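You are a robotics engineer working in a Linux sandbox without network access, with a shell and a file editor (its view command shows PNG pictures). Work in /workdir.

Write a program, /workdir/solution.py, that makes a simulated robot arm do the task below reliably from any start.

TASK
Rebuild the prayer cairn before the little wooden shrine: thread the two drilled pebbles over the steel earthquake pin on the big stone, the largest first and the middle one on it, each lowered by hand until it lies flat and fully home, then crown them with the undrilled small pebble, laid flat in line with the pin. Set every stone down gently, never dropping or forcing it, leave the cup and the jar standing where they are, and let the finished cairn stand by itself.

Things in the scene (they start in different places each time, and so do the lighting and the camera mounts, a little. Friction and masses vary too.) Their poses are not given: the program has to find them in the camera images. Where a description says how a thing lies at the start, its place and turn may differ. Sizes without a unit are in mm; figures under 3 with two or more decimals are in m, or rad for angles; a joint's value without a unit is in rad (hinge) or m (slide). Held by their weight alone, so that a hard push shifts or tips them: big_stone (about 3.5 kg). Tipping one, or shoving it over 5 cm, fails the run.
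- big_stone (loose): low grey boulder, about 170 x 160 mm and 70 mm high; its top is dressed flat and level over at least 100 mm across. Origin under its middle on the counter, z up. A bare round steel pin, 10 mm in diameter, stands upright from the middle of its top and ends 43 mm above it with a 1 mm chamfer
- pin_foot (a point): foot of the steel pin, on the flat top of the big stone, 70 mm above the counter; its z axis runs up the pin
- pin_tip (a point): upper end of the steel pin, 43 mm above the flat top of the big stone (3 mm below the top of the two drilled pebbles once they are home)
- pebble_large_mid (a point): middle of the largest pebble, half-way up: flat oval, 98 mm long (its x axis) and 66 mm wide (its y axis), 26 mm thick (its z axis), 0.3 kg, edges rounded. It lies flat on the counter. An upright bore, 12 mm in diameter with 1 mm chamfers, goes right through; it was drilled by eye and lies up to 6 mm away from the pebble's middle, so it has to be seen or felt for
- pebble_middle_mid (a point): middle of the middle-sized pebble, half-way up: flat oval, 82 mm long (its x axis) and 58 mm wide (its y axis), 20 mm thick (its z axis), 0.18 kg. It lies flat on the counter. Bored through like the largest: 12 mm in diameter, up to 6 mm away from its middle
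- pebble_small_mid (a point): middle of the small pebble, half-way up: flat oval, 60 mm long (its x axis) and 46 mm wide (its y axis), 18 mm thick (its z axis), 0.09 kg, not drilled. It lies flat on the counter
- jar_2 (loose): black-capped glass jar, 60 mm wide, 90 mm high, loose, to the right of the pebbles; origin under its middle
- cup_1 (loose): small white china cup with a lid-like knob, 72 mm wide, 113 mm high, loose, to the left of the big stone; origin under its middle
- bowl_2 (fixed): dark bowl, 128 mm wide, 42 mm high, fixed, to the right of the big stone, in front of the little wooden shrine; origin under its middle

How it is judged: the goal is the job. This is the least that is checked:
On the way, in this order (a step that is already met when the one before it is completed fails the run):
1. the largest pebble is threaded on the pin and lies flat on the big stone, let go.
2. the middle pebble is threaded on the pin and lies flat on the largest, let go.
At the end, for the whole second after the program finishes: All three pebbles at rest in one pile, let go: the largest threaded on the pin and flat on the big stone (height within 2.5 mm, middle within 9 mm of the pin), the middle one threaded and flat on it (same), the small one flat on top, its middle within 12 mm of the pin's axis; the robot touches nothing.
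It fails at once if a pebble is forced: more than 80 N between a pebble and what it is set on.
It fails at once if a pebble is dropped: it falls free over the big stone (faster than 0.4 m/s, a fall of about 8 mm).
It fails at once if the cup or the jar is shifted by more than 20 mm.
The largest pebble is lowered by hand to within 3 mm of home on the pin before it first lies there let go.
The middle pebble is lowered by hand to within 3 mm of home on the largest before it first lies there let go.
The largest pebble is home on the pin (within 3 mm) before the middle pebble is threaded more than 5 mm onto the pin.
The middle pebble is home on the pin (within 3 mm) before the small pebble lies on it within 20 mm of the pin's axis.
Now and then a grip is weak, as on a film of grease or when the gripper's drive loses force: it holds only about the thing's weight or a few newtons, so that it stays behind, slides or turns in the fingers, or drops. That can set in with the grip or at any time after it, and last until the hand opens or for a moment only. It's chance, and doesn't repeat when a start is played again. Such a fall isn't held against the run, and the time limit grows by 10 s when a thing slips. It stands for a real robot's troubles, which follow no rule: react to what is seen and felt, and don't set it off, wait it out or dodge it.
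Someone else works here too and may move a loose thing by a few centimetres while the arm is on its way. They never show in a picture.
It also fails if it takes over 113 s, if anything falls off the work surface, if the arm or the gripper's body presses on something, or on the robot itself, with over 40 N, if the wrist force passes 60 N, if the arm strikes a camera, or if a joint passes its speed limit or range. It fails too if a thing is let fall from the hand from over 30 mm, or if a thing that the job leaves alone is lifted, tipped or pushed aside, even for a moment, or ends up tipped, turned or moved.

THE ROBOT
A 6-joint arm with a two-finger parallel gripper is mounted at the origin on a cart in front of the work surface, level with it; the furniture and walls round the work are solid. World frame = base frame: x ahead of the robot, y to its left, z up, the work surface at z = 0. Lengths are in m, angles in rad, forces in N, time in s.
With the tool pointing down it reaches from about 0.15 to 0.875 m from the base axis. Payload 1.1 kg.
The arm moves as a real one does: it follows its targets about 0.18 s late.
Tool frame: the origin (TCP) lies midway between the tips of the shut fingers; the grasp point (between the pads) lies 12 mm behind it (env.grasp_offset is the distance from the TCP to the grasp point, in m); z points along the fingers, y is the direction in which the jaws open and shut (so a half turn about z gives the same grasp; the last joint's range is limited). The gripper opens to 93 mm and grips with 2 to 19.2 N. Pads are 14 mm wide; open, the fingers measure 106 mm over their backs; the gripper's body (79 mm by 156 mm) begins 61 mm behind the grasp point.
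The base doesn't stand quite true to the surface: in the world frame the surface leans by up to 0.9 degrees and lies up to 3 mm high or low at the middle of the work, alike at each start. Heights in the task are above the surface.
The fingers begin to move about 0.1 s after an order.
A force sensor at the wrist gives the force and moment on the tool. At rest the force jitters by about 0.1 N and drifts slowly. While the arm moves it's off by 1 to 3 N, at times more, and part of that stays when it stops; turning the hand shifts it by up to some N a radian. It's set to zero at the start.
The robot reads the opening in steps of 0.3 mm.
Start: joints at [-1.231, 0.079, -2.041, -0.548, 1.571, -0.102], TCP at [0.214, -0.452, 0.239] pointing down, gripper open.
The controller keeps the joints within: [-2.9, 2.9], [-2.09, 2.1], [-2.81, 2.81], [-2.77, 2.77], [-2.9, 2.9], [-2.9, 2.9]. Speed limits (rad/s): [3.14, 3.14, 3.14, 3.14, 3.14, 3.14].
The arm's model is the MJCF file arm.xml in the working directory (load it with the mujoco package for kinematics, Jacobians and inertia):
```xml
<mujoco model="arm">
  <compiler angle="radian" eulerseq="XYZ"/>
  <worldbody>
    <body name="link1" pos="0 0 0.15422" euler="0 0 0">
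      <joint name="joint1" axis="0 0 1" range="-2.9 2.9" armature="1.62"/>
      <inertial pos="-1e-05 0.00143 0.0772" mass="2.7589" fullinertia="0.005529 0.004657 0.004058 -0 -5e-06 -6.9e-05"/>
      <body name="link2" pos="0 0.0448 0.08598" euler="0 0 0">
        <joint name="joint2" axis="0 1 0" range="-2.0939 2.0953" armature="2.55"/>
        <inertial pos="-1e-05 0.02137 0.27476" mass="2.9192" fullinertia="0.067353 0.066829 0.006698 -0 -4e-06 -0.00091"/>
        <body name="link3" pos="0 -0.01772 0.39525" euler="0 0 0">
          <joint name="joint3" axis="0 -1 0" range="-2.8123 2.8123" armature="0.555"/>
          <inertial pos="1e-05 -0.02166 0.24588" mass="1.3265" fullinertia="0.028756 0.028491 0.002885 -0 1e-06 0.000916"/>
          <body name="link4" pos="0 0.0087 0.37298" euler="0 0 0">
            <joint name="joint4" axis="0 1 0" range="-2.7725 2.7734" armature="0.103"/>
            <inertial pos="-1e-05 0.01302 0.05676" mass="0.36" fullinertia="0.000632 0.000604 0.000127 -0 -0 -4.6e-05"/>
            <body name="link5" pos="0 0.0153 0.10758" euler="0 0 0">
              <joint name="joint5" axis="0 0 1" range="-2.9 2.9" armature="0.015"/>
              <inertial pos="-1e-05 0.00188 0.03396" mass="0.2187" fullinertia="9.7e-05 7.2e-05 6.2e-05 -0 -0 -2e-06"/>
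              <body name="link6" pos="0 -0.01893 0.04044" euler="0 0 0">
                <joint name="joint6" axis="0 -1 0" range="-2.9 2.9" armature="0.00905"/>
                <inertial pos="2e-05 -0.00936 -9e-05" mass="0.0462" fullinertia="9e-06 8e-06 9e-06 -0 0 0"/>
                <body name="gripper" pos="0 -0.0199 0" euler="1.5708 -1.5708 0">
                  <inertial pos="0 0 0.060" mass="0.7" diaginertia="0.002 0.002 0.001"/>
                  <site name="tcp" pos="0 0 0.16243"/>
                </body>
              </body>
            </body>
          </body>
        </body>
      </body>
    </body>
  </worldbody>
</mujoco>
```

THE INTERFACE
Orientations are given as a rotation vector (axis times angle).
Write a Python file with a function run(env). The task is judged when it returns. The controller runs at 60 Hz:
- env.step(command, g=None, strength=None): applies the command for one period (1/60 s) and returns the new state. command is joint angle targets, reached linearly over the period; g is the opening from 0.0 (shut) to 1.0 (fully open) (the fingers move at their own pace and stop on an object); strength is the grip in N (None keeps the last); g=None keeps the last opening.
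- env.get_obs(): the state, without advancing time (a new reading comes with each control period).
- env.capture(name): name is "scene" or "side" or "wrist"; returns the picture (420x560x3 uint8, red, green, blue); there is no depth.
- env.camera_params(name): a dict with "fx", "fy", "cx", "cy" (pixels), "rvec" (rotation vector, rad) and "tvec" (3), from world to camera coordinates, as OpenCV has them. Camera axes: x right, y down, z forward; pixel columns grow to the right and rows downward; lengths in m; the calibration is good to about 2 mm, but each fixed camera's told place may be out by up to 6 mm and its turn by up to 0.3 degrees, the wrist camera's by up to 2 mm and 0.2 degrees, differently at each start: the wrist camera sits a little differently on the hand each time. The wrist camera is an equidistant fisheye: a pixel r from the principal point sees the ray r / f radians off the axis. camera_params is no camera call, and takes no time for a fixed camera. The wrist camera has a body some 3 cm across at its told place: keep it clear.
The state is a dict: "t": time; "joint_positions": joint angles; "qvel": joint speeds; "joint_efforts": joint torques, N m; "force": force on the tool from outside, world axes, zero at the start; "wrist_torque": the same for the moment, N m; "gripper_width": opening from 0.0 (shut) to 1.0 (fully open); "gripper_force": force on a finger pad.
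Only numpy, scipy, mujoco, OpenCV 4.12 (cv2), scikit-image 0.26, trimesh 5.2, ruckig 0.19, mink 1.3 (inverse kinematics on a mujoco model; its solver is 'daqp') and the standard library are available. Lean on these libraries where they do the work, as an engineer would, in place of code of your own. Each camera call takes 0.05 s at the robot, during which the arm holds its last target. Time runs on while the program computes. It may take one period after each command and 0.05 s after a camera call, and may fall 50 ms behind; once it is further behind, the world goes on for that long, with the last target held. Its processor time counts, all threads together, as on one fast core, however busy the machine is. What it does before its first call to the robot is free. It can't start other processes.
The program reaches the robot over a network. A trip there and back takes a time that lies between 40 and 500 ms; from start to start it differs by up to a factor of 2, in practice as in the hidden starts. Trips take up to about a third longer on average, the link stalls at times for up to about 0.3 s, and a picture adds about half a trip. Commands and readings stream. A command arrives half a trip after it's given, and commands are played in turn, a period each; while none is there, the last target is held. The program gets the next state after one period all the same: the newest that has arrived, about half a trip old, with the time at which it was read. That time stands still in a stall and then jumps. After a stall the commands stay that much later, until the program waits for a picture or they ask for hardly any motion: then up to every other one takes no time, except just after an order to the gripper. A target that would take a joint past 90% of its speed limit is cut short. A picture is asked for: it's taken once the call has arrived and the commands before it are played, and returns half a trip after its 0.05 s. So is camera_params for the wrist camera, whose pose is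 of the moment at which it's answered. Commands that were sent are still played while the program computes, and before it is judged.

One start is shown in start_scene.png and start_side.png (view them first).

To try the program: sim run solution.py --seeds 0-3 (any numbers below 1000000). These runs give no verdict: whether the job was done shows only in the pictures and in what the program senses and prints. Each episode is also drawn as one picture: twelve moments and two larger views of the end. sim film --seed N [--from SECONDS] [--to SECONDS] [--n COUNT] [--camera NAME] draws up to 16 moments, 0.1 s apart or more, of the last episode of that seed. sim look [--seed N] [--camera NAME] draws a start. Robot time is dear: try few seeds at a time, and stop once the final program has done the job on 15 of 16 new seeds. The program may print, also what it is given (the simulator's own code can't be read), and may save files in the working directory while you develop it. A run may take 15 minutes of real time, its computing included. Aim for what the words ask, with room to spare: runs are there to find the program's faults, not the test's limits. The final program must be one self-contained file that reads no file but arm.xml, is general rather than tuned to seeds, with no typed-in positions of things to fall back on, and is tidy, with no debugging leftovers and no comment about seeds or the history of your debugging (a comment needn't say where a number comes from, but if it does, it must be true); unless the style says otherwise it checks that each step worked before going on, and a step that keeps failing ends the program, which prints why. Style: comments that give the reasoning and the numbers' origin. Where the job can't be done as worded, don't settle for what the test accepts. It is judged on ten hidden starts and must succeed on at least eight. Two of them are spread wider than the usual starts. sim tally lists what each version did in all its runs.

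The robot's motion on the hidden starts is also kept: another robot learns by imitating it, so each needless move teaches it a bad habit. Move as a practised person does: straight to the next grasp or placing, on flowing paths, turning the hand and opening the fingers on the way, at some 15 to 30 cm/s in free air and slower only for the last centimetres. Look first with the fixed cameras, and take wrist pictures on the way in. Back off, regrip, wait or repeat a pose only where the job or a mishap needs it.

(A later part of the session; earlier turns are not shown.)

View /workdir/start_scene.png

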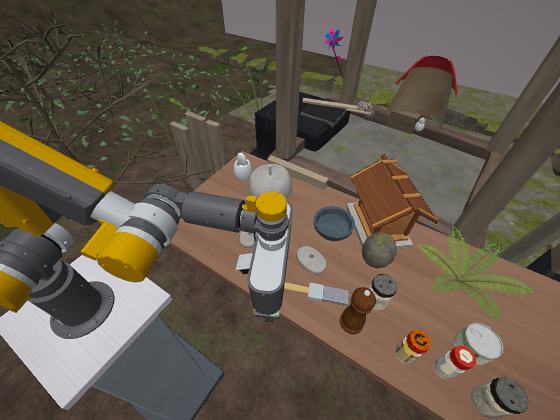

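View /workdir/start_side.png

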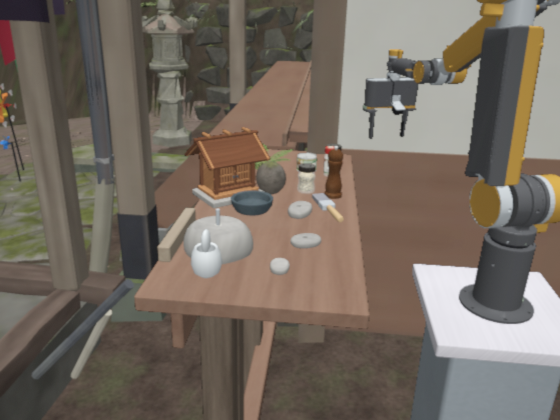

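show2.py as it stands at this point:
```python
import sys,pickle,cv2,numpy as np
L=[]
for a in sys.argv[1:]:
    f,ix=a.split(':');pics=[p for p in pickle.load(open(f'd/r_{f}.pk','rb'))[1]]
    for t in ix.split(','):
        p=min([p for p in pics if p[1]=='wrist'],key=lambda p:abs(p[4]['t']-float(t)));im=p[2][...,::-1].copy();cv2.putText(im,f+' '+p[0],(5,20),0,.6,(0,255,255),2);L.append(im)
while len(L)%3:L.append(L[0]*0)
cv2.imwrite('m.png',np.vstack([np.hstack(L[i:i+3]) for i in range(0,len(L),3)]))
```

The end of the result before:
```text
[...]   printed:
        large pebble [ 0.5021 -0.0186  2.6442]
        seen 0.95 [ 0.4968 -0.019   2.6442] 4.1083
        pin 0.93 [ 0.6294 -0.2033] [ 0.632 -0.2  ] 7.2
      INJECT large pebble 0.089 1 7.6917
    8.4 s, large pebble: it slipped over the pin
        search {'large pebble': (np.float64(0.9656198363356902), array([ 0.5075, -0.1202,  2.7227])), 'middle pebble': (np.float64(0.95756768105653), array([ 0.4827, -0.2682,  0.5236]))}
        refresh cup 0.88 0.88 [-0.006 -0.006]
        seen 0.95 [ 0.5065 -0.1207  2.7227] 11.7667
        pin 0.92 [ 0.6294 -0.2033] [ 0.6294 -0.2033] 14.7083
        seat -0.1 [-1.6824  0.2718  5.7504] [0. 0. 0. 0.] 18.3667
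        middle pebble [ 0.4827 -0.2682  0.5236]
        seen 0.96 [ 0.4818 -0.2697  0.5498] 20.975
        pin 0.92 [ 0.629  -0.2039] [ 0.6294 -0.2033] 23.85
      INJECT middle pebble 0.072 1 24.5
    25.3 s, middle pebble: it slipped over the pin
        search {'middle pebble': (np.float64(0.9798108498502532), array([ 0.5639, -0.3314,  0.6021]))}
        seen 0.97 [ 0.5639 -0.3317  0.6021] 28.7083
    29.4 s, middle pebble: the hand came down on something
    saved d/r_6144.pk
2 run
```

```bash
cd /workdir; python tr.py d/r_6144.pk 28.5 30 2; python tr.py d/r_201f.pk 25.3 29.5 6;  python show2.py 6144:26.9,28.7 201f:30; sim film --seed 30 --from 28.8 --to 29.6 --n 4 --camera side
```

View /workdir/m.png

```text
28.77 [ 564.3 -331.    60. ] [ 564.5 -330.8   60.9] g 80 80.0 0.0 [ 0.  -0.5 -0.1] [ 0.02 -0.01  0.02]
28.79 [ 564.3 -331.    59.9] [ 564.5 -330.8   60.8] g 80 80.0 0.0 [-0.  -0.3 -0.1] [ 0.02 -0.01  0.01]
28.83 [ 564.3 -331.    59.3] [ 564.5 -330.8   60.7] g 80 80.0 0.0 [-0.1 -0.7 -0.1] [ 0.02 -0.01  0.01]
28.87 [ 564.3 -331.    58.1] [ 564.5 -330.8   60.6] g 80 80.0 0.0 [ 0.  -0.4 -0.2] [ 0.03 -0.01  0.01]
28.89 [ 564.3 -331.    55.8] [ 564.5 -330.8   60.5] g 80 80.0 0.0 [-0.2 -0.5 -0.2] [ 0.02 -0.02  0.02]
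28.93 [ 564.3 -331.1   52.6] [ 564.5 -330.9   60.4] g 80 80.0 0.0 [-0.2 -0.5 -0.1] [ 0.02 -0.01  0.02]
28.96 [ 564.3 -331.2   48.4] [ 564.4 -330.9   60.3] g 80 80.0 0.0 [-0.1 -0.4 -0.2] [ 0.02 -0.01  0.01]
28.99 [ 564.2 -331.3   43.8] [ 564.4 -330.9   60.3] g 80 80.0 0.0 [-0.2 -0.3 -0.1] [ 0.02 -0.01  0.01]
29.02 [ 564.2 -331.3   39. ] [ 564.4 -330.9   60.2] g 80 80.0 0.0 [-0.1 -0.4 -0.2] [ 0.01 -0.    0.01]
29.06 [ 564.2 -331.4   34.3] [ 564.4 -330.9   60.1] g 80 80.0 0.0 [-0.1 -0.3 -0. ] [ 0.03 -0.01  0.02]
29.08 [ 564.1 -331.5   29.9] [ 564.5 -331.    60. ] g 80 80.0 0.0 [-0.  -0.5  0. ] [ 0.02 -0.01  0.01]
29.10 [ 564.1 -331.5   25.8] [ 564.5 -331.    59.8] g 80 80.0 0.0 [-0.  -0.3  0.2] [ 0.01 -0.02  0.  ]
29.13 [ 564.1 -331.6   22.2] [ 564.6 -331.1   59.3] g 80 80.0 0.0 [-0.2 -0.1 -0.2] [ 0.02 -0.01  0.  ]
29.18 [ 564.  -331.6   18.9] [ 564.7 -331.2   58.1] g 80 80.0 0.0 [-0.1 -0.2  0.6] [ 0.02 -0.01  0.02]
29.18 [ 564.  -331.6   16.1] [ 564.8 -331.2   57.7] g 80 80.0 0.0 [ 0.1 -0.2  0.6] [ 0.03 -0.01  0.01]
29.24 [ 564.  -331.6   13.5] [ 565.  -331.5   53.9] g 80 80.0 0.0 [-0.6 -0.1  0.5] [ 0.03 -0.    0.01]
29.29 [ 564.  -331.7   11.1] [ 565.  -331.7   49. ] g 80 80.0 0.0 [-0.2  0.1 -0.3] [ 0.01 -0.01  0.01]
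29.33 [ 564.  -331.7    9. ] [ 565.  -331.7   44. ] g 80 80.0 0.0 [ 0.3 -0.1  0.5] [ 0.03 -0.    0.01]
29.36 [ 564.  -331.7    7.1] [ 565.1 -331.9   41.2] g 80 80.0 21.4 [-17.7  15.4  36.9] [ 1.25  2.03 -0.26]
29.39 [ 564.1 -331.5   25.2] [ 566.5 -333.    40.5] g 80 80.0 20.1 [-23.6  19.5  40. ] [ 1.93  3.01 -0.34]
29.43 [ 564.2 -331.4   43.2] [ 567.9 -334.    40.1] g 80 79.7 20.6 [-23.8  18.1  41.7] [ 1.77  3.07 -0.35]
29.46 [ 564.2 -331.4   43.2] [ 569.  -334.9   39.7] g 80 79.7 24.4 [-24.6  19.5  48.2] [ 1.79  3.05 -0.42]
29.49 [ 564.2 -331.4   43.4] [ 570.4 -336.    39.2] g 80 79.7 19.5 [-15.6  11.4  40.7] [ 0.63  1.51 -0.22]
25.32 [ 613.7 -188.1  130. ] [ 568.2 -142.4  134.5] g 0 57.1 19.2 [-0.5  0.9 -1.8] [0.05 0.03 0.01]
25.41 [ 623.1 -197.4  128.1] [ 578.9 -153.1  133.6] g 63 57.1 19.2 [ 0.1  0.6 -2.1] [ 0.02  0.01 -0.  ]
25.50 [ 625.  -199.4  124.6] [ 591.1 -165.2  132.8] g 63 57.1 19.2 [-0.1 -0.1 -2.3] [ 0.01 -0.   -0.  ]
25.60 [ 625.  -199.4  121.7] [ 604.7 -178.7  131.8] g 63 57.1 19.2 [-0.4  0.6 -1.8] [-0.01 -0.02  0.  ]
25.72 [ 625.  -199.4  119.8] [ 617.6 -191.7  130.5] g 0 61.3 0.0 [ 0.  -0.4  0.4] [-0.02 -0.04  0.  ]
25.81 [ 625.  -199.4  118. ] [ 622.6 -196.8  128.4] g 0 62.8 0.0 [-0.3 -0.3  0.4] [-0.02 -0.03 -0.01]
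25.91 [ 625.  -199.5  116.2] [ 624.  -198.4  124.7] g 0 63.1 0.0 [-0.6  0.4 -0. ] [ 0.01 -0.01 -0.  ]
26.02 [ 625.  -199.5  114.4] [ 624.5 -199.1  121.7] g 0 56.8 0.3 [-1.  -0.6  0.7] [-0.07  0.1   0.  ]
26.12 [ 625.1 -199.4  123. ] [ 624.  -203.2  120.9] g 0 31.0 9.1 [-12.1 -10.9  11.6] [-2.09  2.24  0.03]
26.21 [ 625.1 -199.4  123. ] [ 625.5 -204.   121.6] g 0 29.5 16.6 [-6.8 -4.9 11.1] [-0.98  1.29  0.03]
26.32 [ 625.1 -199.4  123. ] [ 626.2 -204.6  121.3] g 0 29.5 16.6 [-8.  -5.2 13.2] [-1.06  1.49  0.03]
26.42 [ 625.1 -199.4  123. ] [ 625.8 -204.3  121.6] g 0 29.5 16.3 [-4.2 -5.   6.4] [-1.06  0.78  0.  ]
26.51 [ 625.1 -199.4  123.7] [ 624.9 -203.5  122.1] g 0 29.5 16.1 [-3.2 -3.7  3.9] [-0.85  0.66  0.03]
26.59 [ 624.9 -198.7  128.8] [ 624.6 -203.1  122.4] g 0 29.2 16.0 [-2.9 -3.5  2.9] [-0.79  0.6   0.04]
26.70 [ 622.7 -191.7  136.4] [ 624.5 -202.5  122.6] g 0 29.2 15.9 [-3.3 -3.9  3.2] [-0.84  0.71  0.03]
26.82 [ 616.7 -173.5  138.6] [ 624.3 -201.8  122.9] g 0 29.2 15.7 [-3.6 -3.5  1.8] [-0.76  0.66  0.03]
26.92 [ 608.4 -148.5  135.2] [ 623.9 -199.9  125.1] g 0 28.0 15.3 [-2.5 -1.6 -0.6] [-0.51  0.49  0.04]
27.02 [ 599.9 -122.8  129.5] [ 623.4 -194.6  131.6] g 0 25.3 15.5 [-2.  -1.9 -1.1] [-0.44  0.31  0.03]
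27.11 [591.6 -97.7 121.3] [ 620.2 -183.   135.9] g 0 24.3 15.8 [ 0.1 -1.4 -0.2] [-0.31  0.15  0.02]
27.22 [583.7 -74.1 109.6] [ 613.7 -160.8  135.9] g 0 23.4 15.8 [-0.7 -0.  -0.1] [-0.14  0.12  0.  ]
27.32 [576.4 -52.3  94.2] [ 606.2 -137.1  132.2] g 0 19.8 16.2 [-0.9  1.1 -1.2] [ 0.05  0.11 -0.01]
27.38 [569.3 -31.2  77.4] [ 601.2 -122.4  128.5] g 0 17.7 16.9 [ 0.6 -0.7 -2.6] [-0.03  0.01  0.01]
27.51 [562.5 -10.9  61.1] [592.2 -94.1 118.9] g 0 16.2 16.4 [-0.2 -0.  -2.1] [ 0.04 -0.09  0.  ]
27.62 [557.7   3.5  49.5] [584.4 -69.6 107.1] g 0 13.8 16.1 [-0.5 -0.3 -1.8] [ 0.07 -0.    0.01]
27.69 [555.9   8.7  45.3] [579.1 -53.2  96.6] g 0 13.5 16.1 [-1.5  1.4 -1.9] [ 0.02 -0.03  0.02]
27.80 [555.8   9.1  45. ] [571.2 -30.3  79.1] g 0 13.5 16.1 [-1.1 -0.6 -1.7] [ 0.05 -0.02  0.01]
27.91 [556.    9.4  75. ] [574. -11.  73.] g 0 13.2 29.4 [ 3.3  2.5 27.1] [ 0.02 -0.9   0.07]
28.02 [556.    9.4  75. ] [573.5   5.6  67.6] g 0 9.0 20.7 [ 2.5  8.1 20.6] [ 1.11 -0.39  0.05]
28.09 [556.    9.4  75. ] [560.5   8.4  53.4] g 0 1.8 0.0 [-2.4 -0.8 -2.9] [0.05 0.07 0.01]
28.21 [556.    9.4  75. ] [555.4   9.8  58.3] g 0 0.6 0.0 [-1.3 -0.1  0.2] [ 0.02 -0.02  0.01]
28.31 [556.    9.4  75. ] [556.5   9.7  70. ] g 0 0.6 0.0 [-1.3 -0.2  0.6] [ 0.02 -0.01  0.01]
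28.42 [556.    9.4  75. ] [556.2   9.5  73.8] g 76 0.6 0.0 [-1.1  0.4  0.5] [ 0.02 -0.02  0.02]
28.49 [556.    9.4  75. ] [555.9   9.5  74.2] g 76 0.6 0.0 [-1.   0.2  0.2] [ 0.02 -0.01  0.02]
28.62 [556.    9.4  75. ] [555.7   9.4  74.3] g 76 0.6 0.0 [-0.9  0.4  0. ] [ 0.01 -0.01  0.02]
28.70 [556.    9.4  75. ] [555.7   9.4  74.5] g 76 2.7 0.0 [-1.   0.7  0.1] [ 0.01 -0.02  0.02]
28.82 [556.    9.4  75.7] [555.9   9.3  74.8] g 76 30.4 0.0 [-0.9  0.5  0.1] [ 0.01 -0.01  0.02]
28.92 [556.    9.4  81.3] [555.9   9.3  74.9] g 76 59.2 0.0 [-1.2  0.4 -0.1] [ 0.02 -0.01  0.02]
29.02 [556.1   9.5  90.5] [555.9   9.3  74.9] g 76 74.0 0.0 [-1.2  0.4  0.2] [ 0.02 -0.01  0.02]
29.12 [556.1   9.5  87.4] [555.8   9.3  75.4] g 76 75.8 0.0 [-1.4  0.2 -0.2] [ 0.02 -0.02  0.02]
29.22 [556.    9.3  71.6] [555.6   9.4  78.7] g 80 76.1 0.0 [-1.7 -0.3 -0.3] [ 0.03 -0.01  0.02]
29.30 [555.9   9.3  61.5] [556.    9.5  84.6] g 80 76.1 0.0 [-1.3 -0.2 -0.2] [ 0.01 -0.    0.01]
29.42 [555.9   9.3  60. ] [557.1   9.5  88.3] g 80 76.1 0.0 [-1.6 -0.2 -0.3] [0.02 0.04 0.01]
picture: /workdir/pics/part_0_30.png
```

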